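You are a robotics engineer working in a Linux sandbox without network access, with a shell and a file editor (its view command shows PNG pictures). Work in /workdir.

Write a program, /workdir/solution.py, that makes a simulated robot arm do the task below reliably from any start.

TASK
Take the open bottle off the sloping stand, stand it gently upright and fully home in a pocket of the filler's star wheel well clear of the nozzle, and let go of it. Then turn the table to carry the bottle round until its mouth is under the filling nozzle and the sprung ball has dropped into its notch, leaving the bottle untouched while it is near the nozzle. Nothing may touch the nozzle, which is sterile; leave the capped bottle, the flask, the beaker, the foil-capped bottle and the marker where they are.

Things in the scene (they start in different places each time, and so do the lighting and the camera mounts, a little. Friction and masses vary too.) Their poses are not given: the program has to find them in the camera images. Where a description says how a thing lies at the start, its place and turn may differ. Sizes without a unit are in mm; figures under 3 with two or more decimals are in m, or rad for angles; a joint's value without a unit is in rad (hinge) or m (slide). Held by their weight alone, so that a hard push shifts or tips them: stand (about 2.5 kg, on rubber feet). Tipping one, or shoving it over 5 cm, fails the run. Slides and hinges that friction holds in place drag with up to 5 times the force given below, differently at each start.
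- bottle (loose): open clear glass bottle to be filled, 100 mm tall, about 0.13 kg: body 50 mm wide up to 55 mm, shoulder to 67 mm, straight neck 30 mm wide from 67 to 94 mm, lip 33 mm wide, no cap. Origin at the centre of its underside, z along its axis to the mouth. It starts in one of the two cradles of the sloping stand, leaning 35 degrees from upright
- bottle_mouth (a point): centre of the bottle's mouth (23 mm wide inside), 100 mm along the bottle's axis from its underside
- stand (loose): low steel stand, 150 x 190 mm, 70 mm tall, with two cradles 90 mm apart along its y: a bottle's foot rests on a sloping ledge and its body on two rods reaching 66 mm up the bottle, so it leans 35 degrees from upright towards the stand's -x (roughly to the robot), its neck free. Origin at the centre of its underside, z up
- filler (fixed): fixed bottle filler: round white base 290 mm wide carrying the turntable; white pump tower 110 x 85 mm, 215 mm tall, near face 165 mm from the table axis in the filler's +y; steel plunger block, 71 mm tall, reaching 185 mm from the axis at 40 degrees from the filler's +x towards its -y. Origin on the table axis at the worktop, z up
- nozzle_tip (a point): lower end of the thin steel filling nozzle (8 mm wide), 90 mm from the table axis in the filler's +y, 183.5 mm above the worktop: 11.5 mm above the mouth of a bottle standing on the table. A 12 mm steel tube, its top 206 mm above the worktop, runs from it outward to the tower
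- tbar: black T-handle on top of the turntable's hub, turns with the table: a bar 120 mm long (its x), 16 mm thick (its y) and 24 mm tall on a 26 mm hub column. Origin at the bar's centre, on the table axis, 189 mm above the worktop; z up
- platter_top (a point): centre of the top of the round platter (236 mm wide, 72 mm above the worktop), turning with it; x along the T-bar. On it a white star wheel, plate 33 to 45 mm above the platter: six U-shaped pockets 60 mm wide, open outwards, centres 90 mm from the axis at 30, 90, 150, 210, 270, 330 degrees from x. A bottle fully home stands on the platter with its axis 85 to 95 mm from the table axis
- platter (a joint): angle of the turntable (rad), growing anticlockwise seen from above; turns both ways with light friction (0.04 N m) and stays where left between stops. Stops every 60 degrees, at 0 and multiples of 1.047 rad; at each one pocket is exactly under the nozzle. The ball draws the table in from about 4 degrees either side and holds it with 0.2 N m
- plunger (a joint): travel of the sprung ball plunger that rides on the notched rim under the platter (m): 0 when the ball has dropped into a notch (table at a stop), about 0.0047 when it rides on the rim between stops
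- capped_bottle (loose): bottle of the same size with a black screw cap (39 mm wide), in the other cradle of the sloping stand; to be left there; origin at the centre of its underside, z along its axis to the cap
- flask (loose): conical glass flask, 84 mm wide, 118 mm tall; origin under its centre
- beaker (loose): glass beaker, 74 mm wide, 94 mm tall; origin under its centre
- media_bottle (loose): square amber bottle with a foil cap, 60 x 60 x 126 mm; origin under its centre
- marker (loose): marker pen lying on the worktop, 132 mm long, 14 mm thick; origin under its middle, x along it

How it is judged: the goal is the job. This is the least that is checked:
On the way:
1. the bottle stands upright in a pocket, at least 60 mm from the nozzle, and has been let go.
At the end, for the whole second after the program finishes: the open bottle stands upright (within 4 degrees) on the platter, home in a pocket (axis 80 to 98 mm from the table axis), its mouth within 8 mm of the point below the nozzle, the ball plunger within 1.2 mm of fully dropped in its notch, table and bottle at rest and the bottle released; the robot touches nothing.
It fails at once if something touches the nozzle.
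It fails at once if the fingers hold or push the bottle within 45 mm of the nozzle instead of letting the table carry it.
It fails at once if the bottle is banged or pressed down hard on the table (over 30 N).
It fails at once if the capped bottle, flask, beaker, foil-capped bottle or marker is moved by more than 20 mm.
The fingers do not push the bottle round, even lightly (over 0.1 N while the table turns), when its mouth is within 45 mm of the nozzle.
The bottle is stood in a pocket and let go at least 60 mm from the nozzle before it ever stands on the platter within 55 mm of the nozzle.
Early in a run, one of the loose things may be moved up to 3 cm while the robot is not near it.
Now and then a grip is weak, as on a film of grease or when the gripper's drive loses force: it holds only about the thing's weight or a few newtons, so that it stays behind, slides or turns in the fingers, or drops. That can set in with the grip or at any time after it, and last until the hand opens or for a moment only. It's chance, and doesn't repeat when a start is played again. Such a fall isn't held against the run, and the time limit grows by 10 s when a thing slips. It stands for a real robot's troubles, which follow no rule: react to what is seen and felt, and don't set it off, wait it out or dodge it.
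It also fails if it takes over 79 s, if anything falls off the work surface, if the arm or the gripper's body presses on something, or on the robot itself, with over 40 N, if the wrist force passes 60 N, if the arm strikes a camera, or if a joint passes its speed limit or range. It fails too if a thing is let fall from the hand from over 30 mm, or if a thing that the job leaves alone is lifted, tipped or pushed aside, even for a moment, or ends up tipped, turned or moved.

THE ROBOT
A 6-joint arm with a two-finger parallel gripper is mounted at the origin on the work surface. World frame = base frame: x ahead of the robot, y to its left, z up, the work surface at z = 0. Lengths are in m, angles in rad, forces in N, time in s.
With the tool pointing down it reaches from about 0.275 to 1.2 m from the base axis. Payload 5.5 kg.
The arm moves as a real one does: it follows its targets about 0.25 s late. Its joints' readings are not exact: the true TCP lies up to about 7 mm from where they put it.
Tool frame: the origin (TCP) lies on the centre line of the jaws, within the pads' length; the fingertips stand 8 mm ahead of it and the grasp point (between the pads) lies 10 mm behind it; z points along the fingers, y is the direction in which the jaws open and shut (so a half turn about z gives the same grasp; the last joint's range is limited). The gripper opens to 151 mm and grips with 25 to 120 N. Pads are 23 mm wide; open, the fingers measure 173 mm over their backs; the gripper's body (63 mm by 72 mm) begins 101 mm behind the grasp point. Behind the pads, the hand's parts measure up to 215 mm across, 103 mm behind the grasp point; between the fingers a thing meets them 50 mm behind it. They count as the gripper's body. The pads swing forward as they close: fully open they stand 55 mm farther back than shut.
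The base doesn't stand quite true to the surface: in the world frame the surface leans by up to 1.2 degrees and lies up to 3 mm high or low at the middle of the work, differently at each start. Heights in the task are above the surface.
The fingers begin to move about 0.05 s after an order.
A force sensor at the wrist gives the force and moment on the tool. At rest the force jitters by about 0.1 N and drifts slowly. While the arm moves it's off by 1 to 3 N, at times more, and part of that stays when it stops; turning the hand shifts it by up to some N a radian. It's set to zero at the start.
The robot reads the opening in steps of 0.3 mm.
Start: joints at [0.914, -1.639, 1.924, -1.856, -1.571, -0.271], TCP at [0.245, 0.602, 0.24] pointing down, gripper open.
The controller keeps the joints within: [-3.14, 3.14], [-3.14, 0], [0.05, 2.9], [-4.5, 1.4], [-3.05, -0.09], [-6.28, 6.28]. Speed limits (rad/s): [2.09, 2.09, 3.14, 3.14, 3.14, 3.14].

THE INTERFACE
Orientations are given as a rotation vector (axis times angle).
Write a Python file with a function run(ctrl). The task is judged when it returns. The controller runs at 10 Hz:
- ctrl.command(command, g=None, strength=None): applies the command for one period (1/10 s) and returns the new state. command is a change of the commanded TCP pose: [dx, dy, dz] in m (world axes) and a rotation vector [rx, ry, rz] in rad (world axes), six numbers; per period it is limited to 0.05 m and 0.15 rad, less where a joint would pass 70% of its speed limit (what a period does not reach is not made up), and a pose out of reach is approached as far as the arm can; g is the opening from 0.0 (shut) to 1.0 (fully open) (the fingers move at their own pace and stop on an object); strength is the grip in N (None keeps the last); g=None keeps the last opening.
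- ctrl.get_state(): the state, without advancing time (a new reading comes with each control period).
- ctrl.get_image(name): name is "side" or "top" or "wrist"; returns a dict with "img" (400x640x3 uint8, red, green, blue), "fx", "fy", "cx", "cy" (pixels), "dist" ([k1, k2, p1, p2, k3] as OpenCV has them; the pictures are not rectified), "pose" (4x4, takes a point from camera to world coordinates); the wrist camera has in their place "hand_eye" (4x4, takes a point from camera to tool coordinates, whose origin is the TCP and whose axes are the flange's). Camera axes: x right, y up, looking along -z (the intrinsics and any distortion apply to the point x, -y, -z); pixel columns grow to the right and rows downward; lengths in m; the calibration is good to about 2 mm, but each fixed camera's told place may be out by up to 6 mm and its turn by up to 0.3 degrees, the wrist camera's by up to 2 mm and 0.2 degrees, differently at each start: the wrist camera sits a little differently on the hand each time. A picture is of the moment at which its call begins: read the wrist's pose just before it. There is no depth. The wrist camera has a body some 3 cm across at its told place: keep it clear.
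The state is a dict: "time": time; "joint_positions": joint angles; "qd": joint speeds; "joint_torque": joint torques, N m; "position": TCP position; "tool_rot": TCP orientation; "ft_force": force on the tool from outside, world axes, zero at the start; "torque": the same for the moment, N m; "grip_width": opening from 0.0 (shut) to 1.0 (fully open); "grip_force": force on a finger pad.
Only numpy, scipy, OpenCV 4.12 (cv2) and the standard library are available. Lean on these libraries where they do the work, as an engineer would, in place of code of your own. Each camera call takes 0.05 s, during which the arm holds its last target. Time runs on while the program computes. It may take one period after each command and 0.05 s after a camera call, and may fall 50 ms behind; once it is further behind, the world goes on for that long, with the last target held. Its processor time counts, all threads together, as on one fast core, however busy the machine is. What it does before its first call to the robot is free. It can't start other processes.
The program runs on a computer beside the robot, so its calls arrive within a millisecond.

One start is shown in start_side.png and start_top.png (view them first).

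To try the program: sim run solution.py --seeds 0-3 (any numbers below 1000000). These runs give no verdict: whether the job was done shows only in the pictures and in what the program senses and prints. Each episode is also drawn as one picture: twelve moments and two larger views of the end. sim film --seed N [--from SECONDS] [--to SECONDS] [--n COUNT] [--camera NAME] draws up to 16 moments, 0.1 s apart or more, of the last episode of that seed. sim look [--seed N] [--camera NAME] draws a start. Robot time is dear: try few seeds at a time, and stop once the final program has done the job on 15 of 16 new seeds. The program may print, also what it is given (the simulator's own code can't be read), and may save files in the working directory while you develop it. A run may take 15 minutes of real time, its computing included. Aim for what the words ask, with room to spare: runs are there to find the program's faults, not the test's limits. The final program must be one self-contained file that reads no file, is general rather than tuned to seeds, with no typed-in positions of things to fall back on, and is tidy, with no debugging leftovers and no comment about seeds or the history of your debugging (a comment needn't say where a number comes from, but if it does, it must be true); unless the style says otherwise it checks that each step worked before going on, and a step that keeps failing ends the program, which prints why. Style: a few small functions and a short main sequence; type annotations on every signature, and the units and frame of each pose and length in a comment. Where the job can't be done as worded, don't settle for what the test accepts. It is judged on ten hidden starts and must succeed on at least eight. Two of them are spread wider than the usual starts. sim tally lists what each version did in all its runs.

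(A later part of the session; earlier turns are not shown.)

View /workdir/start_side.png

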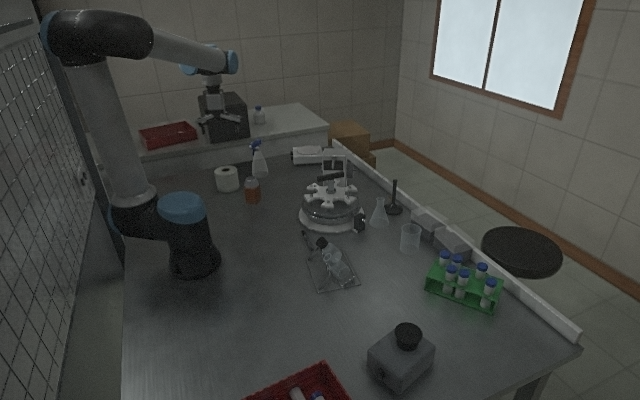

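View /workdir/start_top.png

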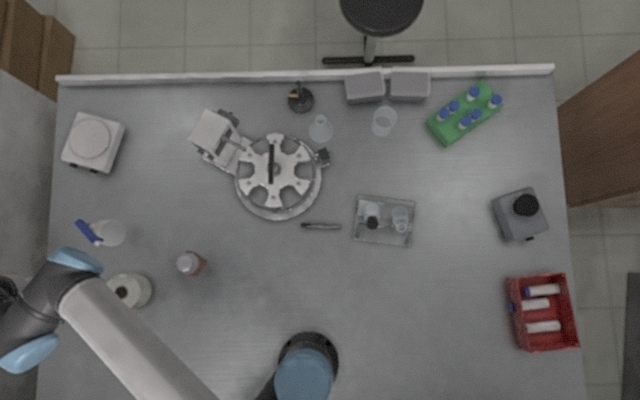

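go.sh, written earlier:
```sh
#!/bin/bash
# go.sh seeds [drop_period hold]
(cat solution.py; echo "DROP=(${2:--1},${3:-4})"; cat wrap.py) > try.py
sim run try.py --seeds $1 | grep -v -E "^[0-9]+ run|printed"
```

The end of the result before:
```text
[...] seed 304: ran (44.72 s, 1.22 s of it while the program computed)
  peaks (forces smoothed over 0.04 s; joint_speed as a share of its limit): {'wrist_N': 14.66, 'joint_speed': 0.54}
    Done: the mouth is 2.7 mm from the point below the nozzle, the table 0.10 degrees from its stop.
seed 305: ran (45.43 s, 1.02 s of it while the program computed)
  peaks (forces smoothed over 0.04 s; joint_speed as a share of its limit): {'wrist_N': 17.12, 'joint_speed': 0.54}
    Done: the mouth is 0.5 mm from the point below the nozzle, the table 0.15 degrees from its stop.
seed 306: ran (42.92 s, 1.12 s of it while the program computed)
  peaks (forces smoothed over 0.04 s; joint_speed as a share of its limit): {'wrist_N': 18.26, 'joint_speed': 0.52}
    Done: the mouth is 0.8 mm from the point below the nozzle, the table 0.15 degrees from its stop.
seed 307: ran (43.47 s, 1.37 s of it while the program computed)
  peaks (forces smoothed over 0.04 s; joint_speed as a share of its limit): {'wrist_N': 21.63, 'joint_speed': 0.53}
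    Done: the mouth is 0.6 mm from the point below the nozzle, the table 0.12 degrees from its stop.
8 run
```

```bash
cd /workdir; sim run solution.py --seeds 308-315 | grep -v -E "drawn|printed" | cut -c1-200
```

```text
seed 308: ran (16.76 s, 0.86 s of it while the program computed)
  peaks (forces smoothed over 0.04 s; joint_speed as a share of its limit): {'wrist_N': 7.4, 'joint_speed': 0.38}
    Mishap: the fingers have no firm hold.
    Stopped: the bottle fell where the hand has no room to take it.
seed 309: ran (14.85 s, 1.15 s of it while the program computed)
  peaks (forces smoothed over 0.04 s; joint_speed as a share of its limit): {'wrist_N': 1.38, 'joint_speed': 0.45}
    Stopped: the stand with the bottles was not found.
seed 310: ran (43.72 s, 1.12 s of it while the program computed)
  peaks (forces smoothed over 0.04 s; joint_speed as a share of its limit): {'wrist_N': 15.98, 'joint_speed': 0.57}
    Stopped: the table is at its stop, but the mouth seems 7 mm off.
seed 311: ran (45.58 s, 1.27 s of it while the program computed)
  peaks (forces smoothed over 0.04 s; joint_speed as a share of its limit): {'wrist_N': 13.56, 'joint_speed': 0.53}
    Done: the mouth is 0.3 mm from the point below the nozzle, the table 0.02 degrees from its stop.
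seed 312: ran (45.14 s, 1.04 s of it while the program computed)
  peaks (forces smoothed over 0.04 s; joint_speed as a share of its limit): {'wrist_N': 24.37, 'joint_speed': 0.56}
    Done: the mouth is 1.5 mm from the point below the nozzle, the table 0.15 degrees from its stop.
seed 313: ran (43.43 s, 1.23 s of it while the program computed)
  peaks (forces smoothed over 0.04 s; joint_speed as a share of its limit): {'wrist_N': 16.74, 'joint_speed': 0.57}
    Done: the mouth is 1.3 mm from the point below the nozzle, the table 0.04 degrees from its stop.
seed 314: ran (46.11 s, 1.21 s of it while the program computed)
  peaks (forces smoothed over 0.04 s; joint_speed as a share of its limit): {'wrist_N': 15.75, 'joint_speed': 0.57}
    Done: the mouth is 0.9 mm from the point below the nozzle, the table 0.18 degrees from its stop.
seed 315: ran (43.14 s, 1.34 s of it while the program computed)
  peaks (forces smoothed over 0.04 s; joint_speed as a share of its limit): {'wrist_N': 13.87, 'joint_speed': 0.49}
    Done: the mouth is 0.4 mm from the point below the nozzle, the table 0.05 degrees from its stop.
8 run
```

```bash
cd /workdir; cat solution.py | sed -n 1,480p
```

```bash
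cd /workdir; cat solution.py | sed -n 481,960p
```

```bash
cd /workdir; ls -t pics | head -20; cat wrap.py go.sh vr.py; ls
```

```text
"""Stand the open bottle in the filler's star wheel and turn it under the nozzle.

The top camera finds the filler and the stand roughly; outlines fitted to wrist pictures place
them exactly. The wrist force sensor ends the set-down and finds the table's notch.

Lengths are in m, angles in rad, forces in N. A Pose is a 4x4 matrix that takes a point from a
thing's own frame to the world frame, unless its comment names another frame.
"""
from typing import Any, Callable, NamedTuple

import cv2
import numpy as np
from scipy.optimize import least_squares
from scipy.spatial.transform import Rotation

Array = np.ndarray
Pose = np.ndarray
UP = np.array([0.0, 0.0, 1.0])
DOWN = np.diag([1.0, -1.0, -1.0, 1.0])  # tool pointing down, its camera on the +x side
GLASS_GUESS = np.array([-0.012, 0.012, 0.0])  # colour of glass less the worktop's, until seen
ATTEMPTS = 3

# Bottle frame: origin under its centre, z towards the mouth (m).
NECK_GRIP = np.array([-0.004, 0.0, 0.084])      # where the TCP goes
NECK_WIDTH = 0.030
# Stand frame: origin under its centre, z up (m, rad).
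CRADLE_FOOT = np.array([0.0297, 0.045, 0.0257])  # origin of the bottle in the +y cradle
CRADLE_LEAN = np.radians(35)
# Filler frame: origin on the table axis at the worktop, z up, the nozzle in +y (m).
NOZZLE = np.array([0.0, 0.09])
PLATTER_Z = 0.072
WHEEL_Z = (0.104, 0.116)    # underside and top of the star wheel's plate
POCKET_RADIUS = 0.0895
TBAR_WIDTH = 0.016
TBAR_GRIP_Z = 0.195         # TCP height that keeps the fingertips off the round hub column
CARRY_Z = 0.15              # height of the bottle's foot that clears the wheel and the glassware
TRAVEL_Z = 0.27             # TCP height that clears the tower
# Gripper (m).
WRIST_BEHIND_TCP = 0.39
FULLY_OPEN = 0.151
NECK_OPEN = 0.055
TBAR_OPEN = 0.035


class Failure(Exception):
    """A step that could not be done; the message says why."""


class Mishap(Failure):
    """A step that went wrong and is worth another try."""


# ------------------------------------------------------------------ geometry

def pose(position: Any = (0, 0, 0), rotvec: Any = (0, 0, 0)) -> Pose:
    """Pose from a position (m) and a rotation vector (rad)."""
    result = np.eye(4)
    result[:3, :3] = cv2.Rodrigues(np.array(rotvec, float))[0]
    result[:3, 3] = position
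    return result


def spin(angle: float) -> Pose:
    """Turn about z (rad)."""
    return pose(rotvec=angle * UP)


def apply(frame: Pose, points: Any) -> Array:
    """Points (..., 3) given in a frame, expressed in its parent (m)."""
    return np.asarray(points) @ frame[:3, :3].T + frame[:3, 3]


def relative(frame: Pose, other: Pose) -> Pose:
    """The other pose, in this frame."""
    return np.linalg.inv(frame) @ other


def difference(start: Pose, end: Pose) -> Array:
    """Shift (m) and rotation vector (rad) from one pose to another, in world axes."""
    turn = Rotation.from_matrix(end[:3, :3] @ start[:3, :3].T)
    return np.r_[end[:3, 3] - start[:3, 3], turn.as_rotvec()]


def displaced(start: Pose, change: Array) -> Pose:
    """The pose after a shift (m) and a turn about its own origin (rad), in world axes."""
    return pose(start[:3, 3] + change[:3], change[3:]) @ pose(-start[:3, 3]) @ start


def nudged(frame: Pose, change: Array, pivot_z: float) -> Pose:
    """The pose shifted (m) and turned (rad) in its own axes, about a point on its z (m)."""
    return frame @ pose(change[:3] + pivot_z * UP, change[3:6]) @ pose(-pivot_z * UP)


def heading(vector: Array) -> float:
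    """Direction of a vector seen from above (rad)."""
    return float(np.arctan2(vector[1], vector[0]))


def lean(frame: Pose) -> float:
    """Angle of a frame's z from upright (rad)."""
    return float(np.arccos(np.clip(frame[2, 2], -1, 1)))


def wrap(angle: float, period: float = 2 * np.pi) -> float:
    """The angle brought to within half a period of zero (rad)."""
    return (angle + period / 2) % period - period / 2


def grid(half: float, step: float) -> list[Pose]:
    """Shifts on a square grid in x and y (m)."""
    steps = np.arange(-half, half + step / 2, step)
    return [pose((x, y, 0)) for x in steps for y in steps]


# ------------------------------------------------------------------ pictures

class View:
    """A calibrated picture. Its layers are brightness, tint, and 1 where it is not masked.

    Glass hardly shows in brightness, but its colour differs a little from the worktop's. The tint
    measures that difference: 0 on the worktop, about 1 on glass.
    """

    def __init__(self, shot: dict, camera: Pose, glass: Array = GLASS_GUESS) -> None:
        self.shot, self.camera, self.glass = shot, camera, glass
        rgb = shot["img"].astype(np.float32)
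        grey = rgb @ np.full(3, 1 / 3, np.float32)
        self.colour = cv2.GaussianBlur((rgb + 5) / (grey + 5)[..., None], (0, 0), 1.2)
        self.colour -= np.median(self.colour[:240:8, ::8], axis=(0, 1))
        grey = cv2.GaussianBlur(grey, (0, 0), 0.6) + 10
        unclipped = np.clip((205 - grey) / 15, 0, 1)  # glare has no true colour
        tint = self.colour @ np.float32(glass / (glass @ glass)) * unclipped
        self.layers = np.dstack([grey, tint, np.ones_like(grey)])

    def project(self, points: Array) -> Array:
        """Pixels (..., 2) of world points (..., 3) in m."""
        shot = self.shot
        local = (points - self.camera[:3, 3]) @ self.camera[:3, :3]
        flat = local[..., :2] / np.minimum(local[..., 2:], -1e-3) * [-1, 1]
        flat *= 1 + shot["dist"][0] * np.minimum((flat ** 2).sum(-1, keepdims=True), 2.0)
        return flat * [shot["fx"], shot["fy"]] + [shot["cx"], shot["cy"]]

    def read(self, pixels: Array) -> Array:
        """The layers at pixels (rows, columns, 2); zero outside the picture."""
        # cv2.remap takes fewer than 32767 rows at a time.
        batches = np.array_split(pixels.astype(np.float32), len(pixels) // 30000 + 1)
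        return np.vstack([cv2.remap(self.layers, b, None, cv2.INTER_LINEAR) for b in batches])

    def plan(self, centre: Array, half: float, cell: float) -> tuple[Array, Array]:
        """The layers on a level square about a world point, and each cell's world point (m)."""
        steps = np.arange(-half, half, cell)
        x, y = np.meshgrid(steps, steps)
        points = centre + np.dstack([x, y, np.zeros_like(x)])
        return self.read(self.project(points)), points

    def colour_in(self, bottle: Pose) -> Array:
        """Red, green and blue within a bottle's body, less the worktop's, for unit brightness."""
        body = apply(bottle, turned((0.012, 0.03), (0.015, 0.045), (0.006, 0.04)))
        pixels = self.project(body)[None].astype(np.float32)
        return np.median(cv2.remap(self.colour, pixels, None, cv2.INTER_LINEAR)[0], axis=0)

    def mask_fingers(self, tool: Pose, opening: float) -> None:
        """Mask what the fingers hide from the wrist camera at this opening (m)."""
        ahead = 0.01 - 0.082 * (1 - np.sqrt(1 - (opening / 0.16) ** 2))  # the pads swing back
        tips = [(0.013, side * (opening / 2 - 0.001), ahead) for side in (-1, 1)]
        (left, row), (right, _) = self.project(apply(tool, tips)).astype(int)
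        self.layers[row:, :left, 2] = 0
        self.layers[row:, right:, 2] = 0
        self.layers[295:, :, 2] = 0


def silhouette(outline: Array, cell: float, half: int) -> Array:
    """An outline (m) filled in on a plan of `cell` (m), `half` cells to each side of the origin."""
    corners = np.int32(16 * (outline[:, :2] / cell + half))
    return cv2.fillPoly(np.zeros((2 * half + 1,) * 2, np.float32), [corners], 1, shift=4)


def peaks(score: Array, count: int, radius: int) -> list[tuple[int, int]]:
    """Row and column of the highest points of a map, at least `radius` cells apart."""
    score, found = score.copy(), []
    for _ in range(count):
        column, row = cv2.minMaxLoc(score)[3]
        found.append((row, column))
        cv2.circle(score, (column, row), radius, float(score.min()), -1)
    return found


# ------------------------------------------------------------------ outlines of the things

class Shape(NamedTuple):
    """Edges to look for in a picture."""
    look: str                              # "dark" or "glass" inside the outline, or "any"
    edges: Callable[[View, Pose], Array]   # segments (n, 2, 3) in the thing's frame, m


Part = tuple[Shape, Pose]


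def ring(radius: float, height: float) -> Array:
    """Points once round a circle about z (m)."""
    angle = np.linspace(0, 2 * np.pi, 37)
    return np.c_[radius * np.cos(angle), radius * np.sin(angle), np.full(37, height)]


def turned(*profile: tuple[float, float]) -> Array:
    """Points of a body of revolution about z, from (radius, height) pairs in m."""
    return np.vstack([ring(radius, height) for radius, height in profile])


def box(*spans: tuple[float, float]) -> Array:
    """Corners of a box from its spans in x, y and z (m)."""
    return np.array([(x, y, z) for x in spans[0] for y in spans[1] for z in spans[2]])


def chain(points: Any) -> Array:
    """Segments (n, 2, 3) joining consecutive points (m)."""
    return np.stack([points[:-1], points[1:]], 1)


def lines(*polylines: Any) -> Shape:
    """Edges that are the same from every side, as lists of points (m)."""
    segments = np.vstack([chain(points) for points in polylines])
    return Shape("any", lambda view, frame: segments)


def solid(look: str, *pieces: Array) -> Shape:
    """Silhouette of a thing made of convex pieces, each a set of points (m)."""
    def edges(view: View, frame: Pose) -> Array:
        pixels = [view.project(apply(frame, piece)).astype(np.float32) for piece in pieces]
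        hulls = [cv2.convexHull(p, returnPoints=False).ravel() for p in pixels]
        found = []
        for piece, own, hull in zip(pieces, pixels, hulls):
            others = [p[h] for p, h in zip(pixels, hulls) if p is not own]
            for a, b in zip(hull, np.roll(hull, -1)):
                middle = ((own[a] + own[b]) / 2).tolist()
                if all(cv2.pointPolygonTest(other, middle, False) <= 0 for other in others):
                    found.append(piece[[a, b]])
        return np.array(found)
    return Shape(look, edges)


def wheel_outline() -> Array:
    """Corners (n, 3) once anticlockwise round the star wheel, in the platter's frame (m)."""
    side = np.array([0.0593 + 0.0126j, 0.0742 + 0.0274j, 0.104 + 0.0307j, 0.1105 + 0.0338j])
    sector = np.r_[side[::-1].conj(), side, 0.1165 * np.exp(1j * np.pi / 6)]
    corners = np.concatenate([sector * np.exp(1j * np.radians(a)) for a in range(30, 360, 60)])
    corners = np.r_[corners, corners[0]]
    return np.c_[corners.real, corners.imag, np.zeros(len(corners))]


def wheel_edges(view: View, frame: Pose) -> Array:
    """The wheel's silhouette: the plate's lower edge where its side shows, else the upper."""
    segments = chain(wheel_outline())
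    outward = np.cross(segments[:, 1] - segments[:, 0], UP)
    eye = relative(frame, view.camera)[:3, 3]
    side_shows = ((eye - segments[:, 0]) * outward).sum(1) > 0
    segments[..., 2] = np.where(side_shows, *WHEEL_Z)[:, None]
    return segments


# In the bottle's frame (m).
BOTTLE = solid("glass", turned((0.022, 0.0), (0.025, 0.004), (0.025, 0.055), (0.015, 0.067)),
               turned((0.015, 0.067), (0.015, 0.094)), turned((0.0165, 0.094), (0.0165, 0.1)))
MOUTH = lines(ring(0.0115, 0.1), ring(0.016, 0.1))
CAP = solid("dark", turned((0.019, 0.082), (0.019, 0.1025)))
# In the stand's frame (m): base plate and ledge.
STAND = lines([(0.075, 0.095, 0.005), (-0.075, 0.095, 0.005),
               (-0.075, -0.095, 0.005), (0.075, -0.095, 0.005)],
              [(0.004, 0.09, 0.005), (0.054, 0.09, 0.0393),
               (0.054, -0.09, 0.0393), (0.004, -0.09, 0.005)])
# In the platter's frame (m).
WHEEL = Shape("any", wheel_edges)
TBAR = solid("dark", box((-0.0588, 0.0588), (-0.0074, 0.0074), (0.18, 0.198)))
# In the filler's frame (m): top of the tower, dark panel on its face, plunger block.
TOWER = lines([(0.055, 0.25, 0.215), (0.055, 0.165, 0.215),
               (-0.055, 0.165, 0.215), (-0.055, 0.25, 0.215)])
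PANEL = solid("dark", box((-0.0483, 0.0397), (0.163, 0.165), (0.142, 0.1895)))
BLOCK = solid("dark", apply(spin(np.radians(-40)),
                            box((0.1512, 0.179), (-0.0194, 0.0194), (0.02, 0.071))))


class Filler(NamedTuple):
    frame: Pose     # of the fixed part
    angle: float    # of the table in that frame, rad

    @property
    def platter(self) -> Pose:
        """The filler's frame turned with the table: x along the T-bar."""
        return self.frame @ spin(self.angle)

    def pocket(self, bearing: float) -> Pose:
        """A bottle home in the pocket at this bearing from the T-bar (rad); x points outward."""
        return self.platter @ spin(bearing) @ pose((POCKET_RADIUS, 0, PLATTER_Z))

    def turn_left(self, bearing: float) -> float:
        """The shorter turn (rad) that brings that pocket under the nozzle."""
        return wrap(np.pi / 2 - self.angle - bearing)

    def parts(self) -> list[Part]:
        platter = self.platter
        return [(WHEEL, platter), (TBAR, platter), (PANEL, self.frame), (BLOCK, self.frame)]


class Stand(NamedTuple):
    frame: Pose
    side: int       # +1 if the open bottle's cradle is the one in +y, else -1

    def cradle(self, side: int) -> Pose:
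        """A bottle lying in the cradle on that side."""
        return self.frame @ pose(CRADLE_FOOT * [1, side, 1], (0, -CRADLE_LEAN, 0))

    def parts(self) -> list[Part]:
        return [(STAND, self.frame), (CAP, self.cradle(-self.side)),
                (BOTTLE, self.cradle(self.side))]


def bottle_parts(bottle: Pose) -> list[Part]:
    return [(BOTTLE, bottle), (MOUTH, bottle)]


# ------------------------------------------------------------------ matching outlines to pictures

def edge_samples(view: View, shape: Shape, frame: Pose, spacing: float = 3.0) -> Array:
    """Short steps (n, 2, 3) along a shape's edges, `spacing` px apart, in its frame (m)."""
    segments = shape.edges(view, frame)
    ends = view.project(apply(frame, segments))
    along = np.r_[0, np.cumsum(np.linalg.norm(ends[:, 1] - ends[:, 0], axis=1))]
    count = int(np.clip(along[-1] / spacing, 8, 500))
    place = np.interp((np.arange(count) + 0.5) / count * along[-1], along, np.arange(len(along)))
    start, end = segments[place.astype(int)].transpose(1, 0, 2)
    point = start + (end - start) * (place % 1)[:, None]
    return np.stack([point, point + 0.01 * (end - start)], 1)


def edge_strength(view: View, look: str, samples: Array, reach: int) -> tuple[Array, Array, Array]:
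    """Edge strength at -reach..reach px across world samples, their pixels and their normals."""
    ends = view.project(samples)
    tangent = ends[:, 1] - ends[:, 0]
    tangent /= np.linalg.norm(tangent, axis=1, keepdims=True) + 1e-12
    normal = tangent[:, ::-1] * [1, -1]
    across = ends[:, :1] + np.arange(-reach - 1, reach + 2)[:, None] * normal[:, None]
    behind, middle, ahead = (view.read(across + k * tangent[:, None]) for k in (-1.5, 0, 1.5))
    strip = (behind + middle + ahead) / 3
    scale = strip[..., :1].mean(1, keepdims=True) * [0.07, 0] + [0.07, 0.14]  # of a clear edge
    outward = (strip[:, 2:, :2] - strip[:, :-2, :2]) / scale
    crossing = 0.67 * np.abs(ahead - behind)[:, 1:-1, :2] / scale  # edges that run another way
    strength = {"dark": outward[..., 0] - crossing[..., 0],
                "any": np.abs(outward[..., 0]) - crossing[..., 0],
                "glass": -outward[..., 1] - crossing[..., 1]}[look]
    return strength * (strip[..., 2].min(1, keepdims=True) > 0.999), ends[:, 0], normal


def support(view: View, options: list[list[Part]], reach: int = 1) -> Array:
    """How well the picture bears out (about 0 to 1) each of some similar placings of the parts."""
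    scores = []
    for placings in zip(*options):
        shape, typical = placings[len(placings) // 2]
        samples = edge_samples(view, shape, typical)
        samples = samples[::max(1, len(samples) // 50)]
        world = np.vstack([apply(frame, samples) for _, frame in placings])
        strength = edge_strength(view, shape.look, world, reach)[0]
        scores.append(np.tanh(strength.max(1)).reshape(len(placings), -1).mean(1))
    return np.mean(scores, 0)


def likeliest(view: View, options: list, parts: Callable[[Any], list[Part]], reach: int = 1) -> Any:
    """The option whose parts the picture bears out best."""
    return options[support(view, [parts(option) for option in options], reach).argmax()]


def match_edges(view: View, shape: Shape, frame: Pose, reach: int) -> Callable[[Pose], Array]:
    """Find a shape's edges within `reach` px; gives the weighted misfit (px) at any pose."""
    samples = edge_samples(view, shape, frame)
    strength, pixel, normal = edge_strength(view, shape.look, apply(frame, samples), reach + 1)
    offsets = np.arange(-reach, reach + 1)
    peak = (strength[:, 1:-1] * np.exp(-0.5 * (offsets / reach) ** 2)).argmax(1)
    before, top, after = (strength[np.arange(len(peak)), peak + k] for k in range(3))
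    fraction = (after - before) / (2 * np.maximum(2 * top - before - after, 1e-6))
    target = pixel + (offsets[peak] + np.clip(fraction, -1, 1))[:, None] * normal
    weight = np.tanh(np.maximum(top, 0))
    return lambda at: weight * ((view.project(apply(at, samples[:, 0])) - target) * normal).sum(1)


def fit(view: View, model: Callable[[Array], Any], parts: Callable[[Any], list[Part]],
        spread: Any) -> Any:
    """The model, with the parameters (near zero, by `spread`) that lay its parts on the picture."""
    scaled = np.zeros(len(spread))
    for reach in (6, 4, 2, 2):
        matches = [match_edges(view, *part, reach) for part in parts(model(scaled * spread))]

        def misfit(trial: Array) -> Array:
            placed = zip(matches, parts(model(trial * spread)))
            errors = np.concatenate([match(frame) for match, (_, frame) in placed]) * 3 / reach
            return np.r_[np.sign(errors) * np.sqrt(np.log1p(errors ** 2)), trial]  # Cauchy loss

        scaled = least_squares(misfit, scaled, method="lm", max_nfev=50, ftol=1e-3).x
    return model(scaled * spread)


# ------------------------------------------------------------------ finding the things

WORK_CENTRE = np.array([0.55, 0.0, 0.0])  # the top picture is searched about this world point, m
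WORK_HALF = 0.64                          # and this far to each side, m


def find_filler(top: View) -> Filler:
    """Rough pose from the top camera: the star wheel and the T-bar first, then the tower."""
    cell = 0.004
    layers, points = top.plan(WORK_CENTRE + WHEEL_Z[1] * UP, WORK_HALF, cell)
    grey = np.log1p(layers[..., 0])
    detail = np.tanh((grey - cv2.GaussianBlur(grey, (0, 0), 4)) / 0.1)
    found = []
    for angle in np.radians(np.arange(0, 60, 5)):
        star = silhouette(apply(spin(angle), wheel_outline()), cell, 30)
        star -= cv2.GaussianBlur(star, (0, 0), 4)
        score = cv2.matchTemplate(detail, star, cv2.TM_CCOEFF_NORMED)
        for row, column in peaks(score, 2, 20):
            base = pose(points[row + 30, column + 30] * [1, 1, 0])
            for bar in angle + np.radians([0, 60, 120]):
                seen = support(top, [[(TBAR, base @ spin(bar))]], 2)[0]
                found.append((score[row, column] + 0.5 * seen, base, bar))
    _, base, bar = max(found, key=lambda item: item[0])
    yaw = likeliest(top, list(np.radians(np.arange(-180, 180, 2))),
                    lambda a: [(shape, base @ spin(a)) for shape in (TOWER, PANEL, BLOCK)])
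    return Filler(base @ spin(yaw), wrap(bar - yaw, np.pi))


def fit_filler(view: View, guess: Filler, spread: Any) -> Filler:
    """Refined filler; spread: expected error in x, y, z (m), two tilts, yaw and T-bar (rad)."""
    def model(change: Array) -> Filler:
        return Filler(nudged(guess.frame, change, WHEEL_Z[1]), guess.angle + change[6] - change[5])

    return fit(view, model, Filler.parts, spread)


def measure_filler(view: View, guess: Filler) -> Filler:
    """The filler and its table's angle, from a wrist picture taken above it."""
    def best(options: list[Filler]) -> Filler:
        return likeliest(view, options, Filler.parts, 2)

    def shifted(f: Filler) -> Filler:
        return best([Filler(f.frame @ shift, f.angle) for shift in grid(0.016, 0.004)])

    def table_turned(f: Filler) -> Filler:
        return best([Filler(f.frame, f.angle + a) for a in np.radians(range(-90, 90, 2))])

    def tower_turned(f: Filler) -> Filler:
        return best([Filler(f.frame @ spin(a), f.angle - a) for a in np.radians(range(-7, 8))])

    guess = tower_turned(best([table_turned(shifted(guess)), shifted(table_turned(guess))]))
    filler = fit_filler(view, guess, [0.01, 0.01, 0.008, 0.012, 0.012, 0.03, 0.03])
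    if support(view, [filler.parts()[:2]])[0] < 0.6:
        raise Failure("the star wheel is not where the filler was thought to be")
    return filler


def find_stands(view: View, centre: Array, half: float, filler: Filler) -> list[Stand]:
    """Likely stands within `half` of a world point (m), best first, each built on a black cap."""
    cap_in_stand = {side: apply(Stand(pose(), side).cradle(-side), 0.093 * UP) for side in (-1, 1)}
    layers, points = view.plan(centre + cap_in_stand[1][2] * UP, half, 0.003)
    grey = cv2.GaussianBlur(np.log1p(layers[..., 0]), (0, 0), 1)
    around = [np.roll(grey, (round(9 * np.sin(a)), round(9 * np.cos(a))), (0, 1))
              for a in np.arange(12) * np.pi / 6]
    inside = cv2.dilate(grey, cv2.getStructuringElement(cv2.MORPH_ELLIPSE, (7, 7)))
    darkness = np.sort(around, 0)[:3].mean(0) - inside
    darkness[cv2.erode(layers[..., 2], np.ones((15, 15))) < 1] = 0
    darkness[np.linalg.norm(points[..., :2] - filler.frame[:2, 3], axis=2) < 0.18] = 0
    found = []
    for cell in peaks(darkness, 8, 10):
        facing = spin(heading(points[cell])) @ pose(rotvec=(0, -CRADLE_LEAN, 0)) @ pose(-0.093 * UP)
        cap = likeliest(view, [apply(shift, points[cell]) for shift in grid(0.012, 0.003)],
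                        lambda centre: [(CAP, pose(centre) @ facing)])
        for side, offset in cap_in_stand.items():
            frames = [pose(cap) @ spin(heading(cap) + a) @ pose(-offset)
                      for a in np.radians(np.arange(-75, 76, 2.5))]
            edges = support(view, [[(STAND, frame)] for frame in frames], 2)
            stand = Stand(frames[edges.argmax()], side)
            cap_seen, glass_seen = (support(view, [[part]], 2)[0] for part in stand.parts()[1:])
            score = 2 * (edges.max() - np.median(edges)) + cap_seen + 0.3 * glass_seen
            found.append((score + min(darkness[cell], 0.3), stand))
```

```text
    return [stand for _, stand in sorted(found, key=lambda item: -item[0])]


def measure_stand(view: View, last: Stand, filler: Filler) -> Stand | None:
    """The stand from a wrist picture, or None if it is not seen near where it last was."""
    def refined(start: Stand) -> Stand:
        return fit(view, lambda change: Stand(nudged(start.frame, change, 0.05), start.side),
                   Stand.parts, [0.01, 0.01, 0.005, 0.012, 0.012, 0.06])

    guess = find_stands(view, last.frame[:3, 3], 0.17, filler)[0]
    # The cap fixes the direction from the camera but not the distance, so try a few.
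    sight = view.camera[:3, 3] - apply(guess.cradle(-guess.side), 0.093 * UP)
    starts = [Stand(pose(share * sight) @ guess.frame, guess.side) for share in (-0.03, 0.0, 0.03)]
    stand = max(map(refined, [last, *starts]), key=lambda s: support(view, [s.parts()])[0])
    edges_seen, cap_seen = (support(view, [[part]])[0] for part in stand.parts()[:2])
    return stand if edges_seen > 0.4 and cap_seen > 0.7 else None


def measure_bottle(view: View, guess: Pose, half: float) -> Pose:
    """Pose of a bottle that lies like the guess, within `half` (m) of it in x and y."""
    rough = likeliest(view, [shift @ guess for shift in grid(half, 0.002)], bottle_parts)
    return fit(view, lambda change: displaced(rough, change), bottle_parts,
               [0.002, 0.002, 0.001, 0.005, 0.005, 0.1])


def outlined(view: View, bottle: Pose) -> float:
    """How well the picture shows a bottle's silhouette at this pose (about 0 to 1)."""
    return support(view, [[(BOTTLE, bottle)]])[0]


def is_glass(view: View, bottle: Pose) -> bool:
    """Whether a bottle at this pose has about the colour that glass was seen to have."""
    return 0.4 < view.colour_in(bottle) @ view.glass / (view.glass @ view.glass) < 3.0


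def measure_held(view: View, guess: Pose, max_swing: float) -> Pose:
    """Pose of the bottle in the fingers, where it may have slid down or swung (rad) about the
    pads. The guess stands if the glass does not show."""
    def moved(slide: float, swing: float) -> Pose:
        return nudged(guess, np.array([0, 0, 0, 0, swing, 0]), NECK_GRIP[2]) @ pose(-slide * UP)

    changes = [(slide, swing) for slide in np.arange(-0.004, 0.025, 0.002)
               for swing in np.linspace(-max_swing, max_swing, 2 * round(max_swing / 0.045) + 1)]
    score = support(view, [bottle_parts(moved(*change)) for change in changes])
    unlikely = 0.1 * np.tanh(np.linalg.norm(np.divide(changes, (0.01, 0.15)), axis=1))
    rough = moved(*changes[(score - unlikely).argmax()])
    bottle = fit(view, lambda change: nudged(rough, change, NECK_GRIP[2]), bottle_parts,
                 [0.0005, 0.001, 0.001, 0.003, 0.01, 1e-6])
    return bottle if outlined(view, bottle) > 0.2 else guess


def worktop_guesses(view: View, filler: Filler) -> list[Pose]:
    """A lying and a standing bottle for each bottle-shaped patch of glass on the worktop."""
    cell, eye = 0.004, view.camera[:3, 3]
    below = apply(filler.frame, relative(filler.frame, view.camera)[:3, 3] * [1, 1, 0])
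    layers, points = view.plan(below + 0.025 * UP, 0.5, cell)
    x, y, _ = np.moveaxis(apply(np.linalg.inv(filler.frame), points), 2, 0)
    beside_filler = (np.hypot(x, y) > 0.15) & ((np.abs(x) > 0.1) | (np.abs(y - 0.2) > 0.15))
    tint = np.clip(layers[..., 1], -0.3, 2.0) * layers[..., 2] * beside_filler
    side = np.array([(-0.025, 0), (-0.025, 0.057), (-0.015, 0.067), (-0.015, 0.1)])
    outline = np.insert(np.vstack([side, side[::-1] * [-1, 1]]), 0, 0, axis=1)
    lying = [spin(a) @ pose((0.045, 0, 0), (0, -np.pi / 2, 0))
             for a in np.radians(range(0, 360, 10))]
    scores = np.array([cv2.matchTemplate(tint, silhouette(apply(bottle, outline), cell, 17),
                                         cv2.TM_CCOEFF_NORMED) for bottle in lying])
    scores[:, cv2.blur(tint, (7, 7))[17:-17, 17:-17] < 0.2] = 0
    guesses = []
    for row, column in peaks(scores.max(0), 5, 12):
        middle = points[row + 17, column + 17]
        guesses.append(pose(middle) @ lying[scores[:, row, column].argmax()])
        foot = middle + (eye - middle) * 0.02 / (eye - middle)[2] - 0.045 * UP
        guesses.append(pose(foot) @ spin(heading(foot - filler.frame[:3, 3])))
    return guesses


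def find_bottle(view: View, filler: Filler, stand: Stand) -> Pose | None:
    """The open bottle in its cradle or on the worktop; None if it is not seen."""
    capped = view.project(apply(stand.cradle(-stand.side), 0.04 * UP))
    found = [measure_bottle(view, guess, 0.008)
             for guess in [stand.cradle(stand.side), *worktop_guesses(view, filler)]
             if is_glass(view, guess) and support(view, [[(BOTTLE, guess)]], 5)[0] > 0.4
             and np.linalg.norm(view.project(apply(guess, 0.04 * UP)) - capped) > 25]  # px
    best = max(found, key=lambda bottle: outlined(view, bottle), default=None)
    return best if best is not None and outlined(view, best) > 0.45 else None


# ------------------------------------------------------------------ the arm

class Arm:
    """The robot, with the TCP pose last ordered."""

    def __init__(self, ctrl: Any) -> None:
        self.ctrl = ctrl
        self.state = ctrl.get_state()
        self.target = self.tool
        self.carrying = False       # the bottle
        self.grip_faded = False     # since the fingers last closed
        self.glass = GLASS_GUESS    # its colour in the wrist camera

    @property
    def tool(self) -> Pose:
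        """The measured TCP pose."""
        return pose(self.state["position"], self.state["tool_rot"])

    @property
    def opening(self) -> float:
        """Between the pads, m."""
        return self.state["grip_width"] * FULLY_OPEN

    @property
    def force(self) -> Array:
        """On the tool, world axes, N."""
        return self.state["ft_force"]

    @property
    def firm(self) -> bool:
        """Whether the pads press on something."""
        return self.state["grip_force"] > 20.0

    def step(self, target: Pose | None = None, opening: float | None = None,
             strength: float | None = None) -> None:
        """One control period towards a TCP pose, an opening (m) and a grip strength (N)."""
        target = self.target if target is None else target
        g = None if opening is None else opening / FULLY_OPEN
        if self.carrying and not self.firm:
            self.grip_faded, strength = True, 120.0  # answer with all the gripper has
        self.state = self.ctrl.command(difference(self.target, target), g, strength)
        self.target = target
        if self.carrying and self.opening < 0.015:
            self.carrying = False
            raise Mishap("the bottle slipped out of the fingers")

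    def move(self, goal: Pose, speed: float = 0.3, opening: float | None = None,
             max_force: float = 30.0) -> None:
        """Go straight to a TCP pose at a mean speed (m/s); back off if the force (N) rises."""
        # The hand's yaw stays within one turn, which keeps the last joint in its range.
        yaw, goal_yaw = (wrap(heading(p[:3, 1]) + np.pi) - np.pi / 2 for p in (self.target, goal))
        start, force = self.target, self.force
        change = difference(start, displaced(goal, np.r_[0, 0, 0, (yaw - goal_yaw) * UP]))
        distance = np.linalg.norm(change[:3])
        angle = np.hypot(np.linalg.norm(change[3:]), goal_yaw - yaw)
        duration = max(distance / speed, np.sqrt(distance / 0.3), angle / 0.9, 0.1)
        for t in np.linspace(0, 1, int(np.ceil(duration * 10)) + 1)[1:]:
            share = t * t * (3 - 2 * t)
            turn = np.r_[0, 0, 0, share * (goal_yaw - yaw) * UP]
            self.step(displaced(displaced(start, share * change), turn), opening)
            if np.linalg.norm(self.force - force) > max_force:
                self.step(self.tool)
                raise Mishap("the hand met something on its way")

    def settle(self) -> None:
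        """Wait until the arm has caught up with its target."""
        goal = self.target
        for period in range(1, 31):
            self.step(goal)
            error = difference(self.tool, goal)
            lag = np.linalg.norm(error[:3]) + 0.3 * np.linalg.norm(error[3:])  # m
            if lag < (0.0009 if period < 10 else 0.003):
                return
            if period % 10 == 0:
                self.target = self.tool  # the joints' limits cut an order short: order the rest
        raise Mishap("the arm did not reach its target")

    def grip(self, opening: float) -> None:
        """Move the fingers to an opening (m) and wait until they stop."""
        for period in range(30):
            before = self.opening
            self.step(None, opening)
            if period > 1 and abs(self.opening - before) < 0.0005:
                return

    def yielding(self, free: Array, turn: Any = (0, 0, 0)) -> Pose:
        """The next target: turned (rad), and giving way to any force beyond `free` (N)."""
        give = np.clip((self.force - free) * 1.2e-5, -4e-4, 4e-4)  # m
        return displaced(self.target, np.r_[give, turn])

    def clamp(self, width: float, strength: float) -> None:
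        """Close gently on a thing of this width (m), then squeeze (N), giving way to it."""
        free, self.grip_faded = self.force, False
        self.grip(width + 0.009)
        for opening in np.linspace(width + 0.007, width - 0.003, 6):
            self.step(self.yielding(free), opening, 25.0)
        for squeeze in np.minimum(np.linspace(25.0, 1.2 * strength, 5), strength):
            self.step(self.yielding(free), 0.0, squeeze)
        if not self.firm or abs(self.opening + 0.003 - width) > 0.005:  # the pads give 0.003 m
            raise Mishap("the fingers have no firm hold")

    def look(self) -> View:
        """A wrist picture, taken at rest."""
        self.settle()
        self.state = self.ctrl.get_state()
        shot = self.ctrl.get_image("wrist")
        view = View(shot, self.tool @ shot["hand_eye"], self.glass)
        view.mask_fingers(self.tool, self.opening)
        return view

    def withdraw(self) -> None:
        """Let go, and rise clear of everything."""
        self.carrying = False
        self.grip(max(self.opening, NECK_OPEN))
        self.move(self.target @ pose(-0.04 * UP), 0.2)
        self.move(pose(max(TRAVEL_Z - self.target[2, 3], 0) * UP) @ self.target)

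    def look_from(self, spot: Pose) -> View:
        """Point down, fully open, at a spot whose x is the camera's side, and take a picture."""
        self.move(spot @ DOWN, opening=FULLY_OPEN)
        self.grip(FULLY_OPEN)
        return self.look()


# ------------------------------------------------------------------ the steps of the job

def inspect_filler(arm: Arm, guess: Filler, yaw: float = 0.0) -> tuple[View, Filler]:
    """Measure the filler from above, the hand at a yaw (rad) in the filler's frame."""
    view = arm.look_from(guess.frame @ pose((0, 0.015, TRAVEL_Z)) @ spin(yaw))
    return view, measure_filler(view, guess)


def inspect_stand(arm: Arm, guesses: list[Stand], filler: Filler) -> Stand:
    """Look at each likely place in turn until the stand is seen; note the colour of its glass."""
    for guess in guesses[:4]:
        view = arm.look_from(guess.frame @ pose((-0.03, 0, TRAVEL_Z - 0.02)))
        stand = measure_stand(view, guess, filler)
        if stand is not None:
            arm.glass = view.colour_in(stand.cradle(stand.side)) + 0.1 * GLASS_GUESS
            return stand
    raise Failure("the stand with the bottles was not found")


def roomy_grasp(bottle: Pose, grasps: list[Pose]) -> Pose:
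    """The first TCP pose (bottle frame) with the wrist well off the base, else the farthest."""
    def room(grasp: Pose) -> float:
        return min(np.linalg.norm(apply(bottle @ grasp, -WRIST_BEHIND_TCP * UP)[:2]), 0.32)

    return max(grasps, key=room)


def grasp_for(bottle: Pose) -> Pose:
    """TCP pose in the bottle's frame; the hand takes on only part of the bottle's lean."""
    return roomy_grasp(bottle, [pose(NECK_GRIP, (0, share * lean(bottle), 0)) @ DOWN
                                for share in (0.6, 0.68, 0.76)])


def pick(arm: Arm, bottle: Pose, remeasure: Callable[[View], Pose]) -> Pose:
    """Take the bottle by the neck, lift it and right it. Gives the TCP pose in its frame."""
    grasp = grasp_for(bottle)
    standoff = grasp @ pose(-0.06 * UP)
    arm.move(pose((arm.target - bottle @ standoff)[2, 3] * UP) @ bottle @ standoff)
    arm.move(bottle @ standoff, 0.15, max_force=10.0)
    bottle = remeasure(arm.look())
    arm.move(bottle @ standoff, opening=NECK_OPEN)
    arm.grip(NECK_OPEN)
    arm.move(bottle @ grasp, 0.07, max_force=8.0)
    arm.settle()
    arm.clamp(NECK_WIDTH, 50.0)
    grasp = relative(bottle, arm.target)
    arm.carrying = True
    way_out = bottle[:3, 2] if lean(bottle) < 1.0 else UP
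    arm.move(pose(0.025 * way_out) @ bottle @ grasp, 0.06)
    if not arm.firm:
        arm.carrying = False
        arm.move(bottle @ grasp, 0.005, max_force=5.0)
        raise Mishap("the grip faded, so the bottle was put back")
    arm.move(pose(0.045 * UP) @ arm.target, 0.15)
    upright = pose(np.r_[arm.target[:2, 3], CARRY_Z]) @ spin(heading(bottle[:3, 1]) - np.pi / 2)
    arm.move(upright @ grasp, 0.15)
    return relative(measure_held(arm.look(), arm.tool @ np.linalg.inv(grasp), 1.0), arm.tool)


def lower_to_contact(arm: Arm, seated: Pose, up: Array) -> float:
    """Lower the bottle until it touches, slowly wherever it could. Gives the height (m) by which
    the TCP then lies above its seated pose."""
    plate, free = WHEEL_Z[1] - PLATTER_Z, arm.force[2]
    while (height := (arm.target - seated)[2, 3]) > -0.012:
        clearance = 0.0 if arm.grip_faded else min(abs(height - plate), height)
        speed = np.clip(clearance - 0.001, 0.005, 0.03)  # m/s
        arm.step(pose(-0.1 * speed * up) @ arm.target)
        if arm.force[2] - free > 3.5:
            arm.step(pose((arm.tool - arm.target)[2, 3] * UP) @ arm.target)
            arm.step()
            if arm.force[2] - free > 2.0:  # it lasts, so it was not the arm's own motion
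                break
    return (arm.tool - seated)[2, 3]


def place(arm: Arm, filler: Filler, bearing: float, grasp: Pose) -> None:
    """Stand the carried bottle in the pocket at this bearing (rad) and let go."""
    hover, pocket = pose(0.072 * UP), filler.pocket(bearing)
    grasp = roomy_grasp(pocket, [spin(a) @ grasp for a in (0.0, 0.4, -0.4, 0.8, -0.8)])
    if relative(pocket, arm.tool)[0, 3] < -0.04:  # the T-bar is in the way: go over it
        arm.move(pose(0.08 * UP) @ arm.target)
        arm.move(pose(0.08 * UP) @ hover @ pocket @ grasp, 0.2)
    for outward in (0.0, 0.004, 0.008):  # m; the pockets are open outwards
        arm.move(hover @ filler.pocket(bearing) @ grasp, 0.2)
        view = arm.look()
        filler = fit_filler(view, filler, [0.003, 0.003, 0.001, 0.001, 0.001, 0.002, 0.005])
        grasp = relative(measure_held(view, arm.tool @ np.linalg.inv(grasp), 0.0), arm.tool)
        seated = filler.pocket(bearing) @ pose((outward, 0, 0)) @ grasp
        arm.move(pose(0.06 * filler.frame[:3, 2]) @ seated, 0.05)
        arm.settle()
        if lower_to_contact(arm, seated, filler.frame[:3, 2]) < 0.025:
            arm.withdraw()
            return
        print("The bottle's foot caught on the star wheel.")
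    raise Failure("the bottle does not go into the pocket")


def is_home(bottle: Pose, filler: Filler, bearing: float) -> bool:
    """Whether the bottle stands upright and well inside the pocket at this bearing (rad)."""
    offset = relative(filler.pocket(bearing), bottle)
    outward, sideways = offset[:2, 3]
    return lean(offset) < 0.1 and outward < 0.004 and np.hypot(outward, sideways) < 0.0065


def handle_yaw(filler: Filler, bearing: float) -> float:
    """Yaw of the hand (rad, filler frame) along the T-bar that leaves it room for the turn."""
    midway = heading(filler.platter[:3, 0]) + filler.turn_left(bearing) / 2
    return filler.angle + wrap(midway + np.pi / 2, np.pi) - np.pi / 2 - midway


def has_room(view: View, bottle: Pose, filler: Filler, stand: Stand) -> bool:
    """Whether the hand can take a bottle from the worktop without touching anything else."""
    if lean(bottle) > 1.0:  # the hand leans over the worktop beyond the mouth, which must be bare
        beyond = apply(bottle, 0.165 * UP)
        layers, points = view.plan(beyond, 0.07, 0.005)
        under_hand = np.abs((points - beyond) @ bottle[:3, 2]) < 0.05
        if np.mean(np.abs(layers[under_hand, 1]) > 0.4) > 0.12:
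            return False
    fingers = box((-0.012, 0.012), (-0.04, 0.04), (-0.04, 0.008))  # tool frame, m
    knuckles = box((-0.03, 0.03), (-0.11, 0.11), (-0.17, -0.1))
    hand = apply(bottle @ grasp_for(bottle), np.vstack([fingers, knuckles]))
    x, y, z = apply(np.linalg.inv(filler.frame), hand).T
    on_table = (np.hypot(x, y) < 0.15) & (z < 0.13)
    on_tower = (np.abs(x) < 0.1) & (np.abs(y - 0.1) < 0.18) & (z < 0.23)
    on_stand = (np.abs(apply(np.linalg.inv(stand.frame), hand)) < (0.08, 0.1, 0.11)).all(1)
    return not (on_table | on_tower | on_stand).any()


def search_for_bottle(arm: Arm, filler: Filler, stand: Stand, bearing: float) -> Pose:
    """Look for the bottle from above where the hand is, then from nearer and farther out."""
    last = arm.tool[:3, 3]
    arm.withdraw()
    for outward in (0.0, -0.2, 0.15):  # m
        radius = max(np.linalg.norm(last[:2]) + outward, 0.35)
        view = arm.look_from(spin(heading(last)) @ pose((radius, 0, TRAVEL_Z + 0.08)))
        if is_glass(view, filler.pocket(bearing)):
            return filler.pocket(bearing)
        bottle = find_bottle(view, filler, stand)
        if bottle is None:
            continue
        if 0.3 < lean(bottle) < 1.0 or has_room(view, bottle, filler, stand):
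            return bottle
        raise Failure("the bottle fell where the hand has no room to take it")
    raise Failure("the bottle was lost and cannot be found")


def load_bottle(arm: Arm, filler: Filler, stand: Stand) -> tuple[Filler, float]:
    """Bring the bottle home into a pocket. Gives the filler and that pocket's bearing (rad)."""
    def in_cradle(view: View) -> Pose:
        seen = measure_stand(view, stand, filler)
        if seen is None:
            raise Mishap("the stand is not seen where it was")
        return seen.cradle(seen.side)

    def elsewhere(view: View) -> Pose:
        return measure_bottle(view, bottle, 0.008)

    # The two pockets square to the T-bar leave the hand most room; take the one off the nozzle.
    bearing = max((-np.pi / 2, np.pi / 2), key=lambda b: abs(filler.turn_left(b)))
    bottle, remeasure = stand.cradle(stand.side), in_cradle
    for _ in range(ATTEMPTS):
        try:
            place(arm, filler, bearing, pick(arm, bottle, remeasure))
            bottle = filler.pocket(bearing)
        except Mishap as mishap:
            if arm.carrying:
                raise
            print(f"Mishap: {mishap}.")
            bottle = search_for_bottle(arm, filler, stand, bearing)
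        if is_home(bottle, filler, bearing):
            view, filler = inspect_filler(arm, filler, handle_yaw(filler, bearing))
            bottle = measure_bottle(view, filler.pocket(bearing), 0.016)
            if support(view, [bottle_parts(bottle)])[0] < 0.3 and not is_glass(view, bottle):
                bottle = search_for_bottle(arm, filler, stand, bearing)
            if is_home(bottle, filler, bearing):
                return filler, bearing
        remeasure = elsewhere
    raise Failure("the bottle could not be stood home in a pocket")


def turn_by_handle(arm: Arm, filler: Filler, bearing: float) -> None:
    """Grip the T-bar, turn the pocket to the nozzle and feel the ball into its notch."""
    def follow(angle: float) -> float:
        """Turn by an angle (rad), giving way to any force. Gives the opposing torque (N m)."""
        arm.step(arm.yielding(free_force, angle * axis))
        return -sense * (arm.state["torque"] - free_torque) @ axis

    turn, axis = filler.turn_left(bearing), filler.frame[:3, 2]
    sense = 1.0 if turn >= 0 else -1.0
    above = filler.frame @ spin(handle_yaw(filler, bearing)) @ pose(TRAVEL_Z * UP) @ DOWN
    arm.move(above, opening=TBAR_OPEN)
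    arm.grip(TBAR_OPEN)
    arm.move(above @ pose((TRAVEL_Z - TBAR_GRIP_Z) * UP), 0.1, max_force=10.0)
    arm.settle()
    free_force, free_torque = arm.force, arm.state["torque"]
    arm.clamp(TBAR_WIDTH, 60.0)
    approach = turn - sense * np.radians(7.0)
    share = np.sin(np.linspace(0, np.pi / 2, int(abs(approach) / 0.05) + 5)) ** 2
    for angle in [*np.diff(share) * approach, *[sense * np.radians(0.6)] * 6]:
        follow(angle)
        if arm.opening > TBAR_WIDTH + 0.002:
            raise Mishap("the T-bar has twisted in the fingers")
    # The torque dips as the ball slides into the notch and rises sharply at its bottom.
    lowest = np.inf
    for period in range(28):
        torque = follow(sense * np.radians(0.22))
        lowest = min(lowest, torque) if period > 4 else lowest
        if torque > lowest + 0.2:
            break
    follow(difference(arm.target, arm.tool)[3:] @ axis)
    follow(0.0)


def index_table(arm: Arm, filler: Filler, bearing: float) -> tuple[View, Filler]:
    """Turn the table until the pocket at this bearing (rad) is seen to be under the nozzle."""
    for _ in range(ATTEMPTS):
        try:
            turn_by_handle(arm, filler, bearing)
        except Mishap as mishap:
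            print(f"Mishap: {mishap}.")
        angle = heading(relative(filler.frame, arm.tool)[:3, 0])
        angle += filler.angle - handle_yaw(filler, bearing)
        arm.grip(TBAR_OPEN)
        arm.move(pose((TRAVEL_Z - TBAR_GRIP_Z) * UP) @ arm.target, 0.15)
        view, filler = inspect_filler(arm, Filler(filler.frame, angle))
        if abs(filler.turn_left(bearing)) < np.radians(0.7):
            return view, filler
    raise Failure("the table does not stop with the pocket under the nozzle")


def confirm(view: View, filler: Filler, bearing: float) -> None:
    """Check in the last picture that the bottle's mouth is under the nozzle."""
    bottle = relative(filler.frame, measure_bottle(view, filler.pocket(bearing), 0.008))
    miss = np.linalg.norm(bottle[:2, 3] - NOZZLE)
    if miss > 0.007:
        raise Failure(f"the table is at its stop, but the mouth seems {miss * 1000:.0f} mm off")
    print(f"Done: the mouth is {miss * 1000:.1f} mm from the point below the nozzle, "
          f"the table {np.degrees(abs(filler.turn_left(bearing))):.2f} degrees from its stop.")


def run(ctrl: Any) -> None:
    """Do the job, or print why it could not be done."""
    arm = Arm(ctrl)
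    shot = ctrl.get_image("top")
    top = View(shot, shot["pose"])
    filler = find_filler(top)
    stands = find_stands(top, WORK_CENTRE, WORK_HALF, filler)
    try:
        arm.move(pose(0.05 * UP) @ arm.target)
        _, filler = inspect_filler(arm, filler)
        stand = inspect_stand(arm, stands, filler)
        filler, bearing = load_bottle(arm, filler, stand)
        view, filler = index_table(arm, filler, bearing)
        confirm(view, filler, bearing)
    except Failure as failure:
        print(f"Stopped: {failure}.")
```

```text
film_90_315.png
film_90_314.png
film_90_313.png
film_90_312.png
film_90_311.png
film_90_310.png
film_90_309.png
film_90_308.png
film_82_307.png
film_82_306.png
film_82_305.png
film_82_304.png
film_82_303.png
film_82_302.png
film_82_301.png
film_82_300.png
look_50.png
look_49.png
look_48.png
look_47.png


import pickle as _pk
_REC={'states':[],'shots':[],'log':[]}
def _show(T): return '%s %s'%((T[:3,3]*1e3).round(1),Rotation.from_matrix(T[:3,:3]).as_euler('ZYX',degrees=True).round(1))
def _t(): return '%.1f'%(_REC['states'][-1]['time'] if _REC['states'] else 0)
def _sup(v,parts): return np.array([support(v,[[p]])[0] for p in parts],float).round(2)
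def _hook(name,post):
    f=globals()[name]
    def g(*a,**k):
        r=f(*a,**k);post(r,*a,**k);return r
    globals()[name]=g
def _log(*x): _REC['log'].append((len(_REC['shots'])-1,x))
_st={}
def _F(r,v,g,*a): _st['F']=r;print(_t(),'F',_show(r.frame),'ang %.2f'%np.degrees(r.angle),_sup(v,r.parts()));_log('F',r.frame,r.angle)
def _S(r,v,*g):
    if r is None: print('S none');return
    print(_t(),'S',_show(r.frame),r.side,_sup(v,r.parts()));_log('S',r.frame,r.side)
def _H(r,v,g,*a): print(_t(),'held',_show(relative(g,r)),_sup(v,bottle_parts(r)));_log('B',r,g)
def _B(r,v,g,h): print(_t(),'bottle',_show(r),'vs guess',(relative(g,r)[:3,3]*1e3).round(1),_sup(v,bottle_parts(r)));_log('B',r,g)
_hook('fit_filler',_F);_hook('measure_stand',_S);_hook('measure_held',_H);_hook('measure_bottle',_B)
_hook('lower_to_contact',lambda r,*a:print(_t(),'contact at %.1f mm'%(r*1e3)))
class _Proxy:
    def __init__(s,c): s.c=c;s.g=1;s.weak=False;s.n=0;s.k=0
    def get_state(s): return s.c.get_state()
    def command(s,d,g=None,strength=None):
        if g is not None: s.g=g
        if DROP and s.n==DROP[0] and s.k==0: s.k=1;print(_t(),'INJECT')
        if 0<s.k<=DROP[1]: g=.225;s.k+=1
        elif s.k==DROP[1]+1 and s.k>1: g=s.g;s.k+=1
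        r=s.c.command(d,g,strength);_REC['states'].append(r)
        s.n=s.n+1 if s.g==0 else 0
        w=s.n>4 and r['grip_force']<20
        if w!=s.weak: print(_t(),'WEAK' if w else 'weak over',round(r['grip_force'],1),round(r['grip_width']*151,1))
        s.weak=w
        return r
    def get_image(s,n):
        st=s.c.get_state();r=s.c.get_image(n);_REC['shots'].append((n,st,r));return r
_run=run
def run(ctrl):
    np.set_printoptions(suppress=True,linewidth=200)
    try: _run(_Proxy(ctrl))
    finally:
        f='d/q_%d.pkl'%int(_REC['shots'][0][2]['pose'][0,3]*1e8);print(f);_pk.dump(_REC,open(f,'wb'))
#!/bin/bash
# go.sh seeds [drop_period hold]
(cat solution.py; echo "DROP=(${2:--1},${3:-4})"; cat wrap.py) > try.py
sim run try.py --seeds $1 | grep -v -E "^[0-9]+ run|printed"
import solution as P,pickle,sys
from dev import *
def mk(sh):
    n,st,c=sh
    if n!='wrist': return P.View(c,c['pose'])
    T=P.pose(st['position'],st['tool_rot']);v=P.View(c,T@c['hand_eye']);v.mask_fingers(T,st['grip_width']*.151);return v
def pics(f):
    R=pickle.load(open(f,'rb'));L=[]
    for i in range(1,len(R['shots'])):
        v=mk(R['shots'][i]);parts=[]
        for j,t in R['log']:
            if j!=i: continue
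            parts+=P.Filler(*t[1:]).parts() if t[0]=='F' else P.Stand(*t[1:]).parts() if t[0]=='S' else P.bottle_parts(t[1])
        I=draw(P,R['shots'][i][2]['img'],v,parts,crop=(80,0,560,300));cv2.putText(I,'%d t=%.1f'%(i,R['shots'][i][1]['time']),(5,25),0,.8,(0,255,0),2);L.append(I)
    return L
if __name__=='__main__':
    L=pics(sys.argv[1])
    if len(sys.argv)>2: L=[L[int(i)-1] for i in sys.argv[2].split(',')]
    tile(L,2 if len(L)<7 else 3)
act.py
calib.py
calib2.py
calib3.py
coarse.py
d
dev.py
go.sh
grab.log
grab.py
lib.py
log.txt
looks.txt
m.png
m2.png
m3.png
percep.py
pics
plot.py
sol2.py
solution.py
start_side.png
start_top.png
survey.py
t.py
t2.py
try.py
tryA.py
tryB.py
viewrec.py
vr.py
wrap.py
```

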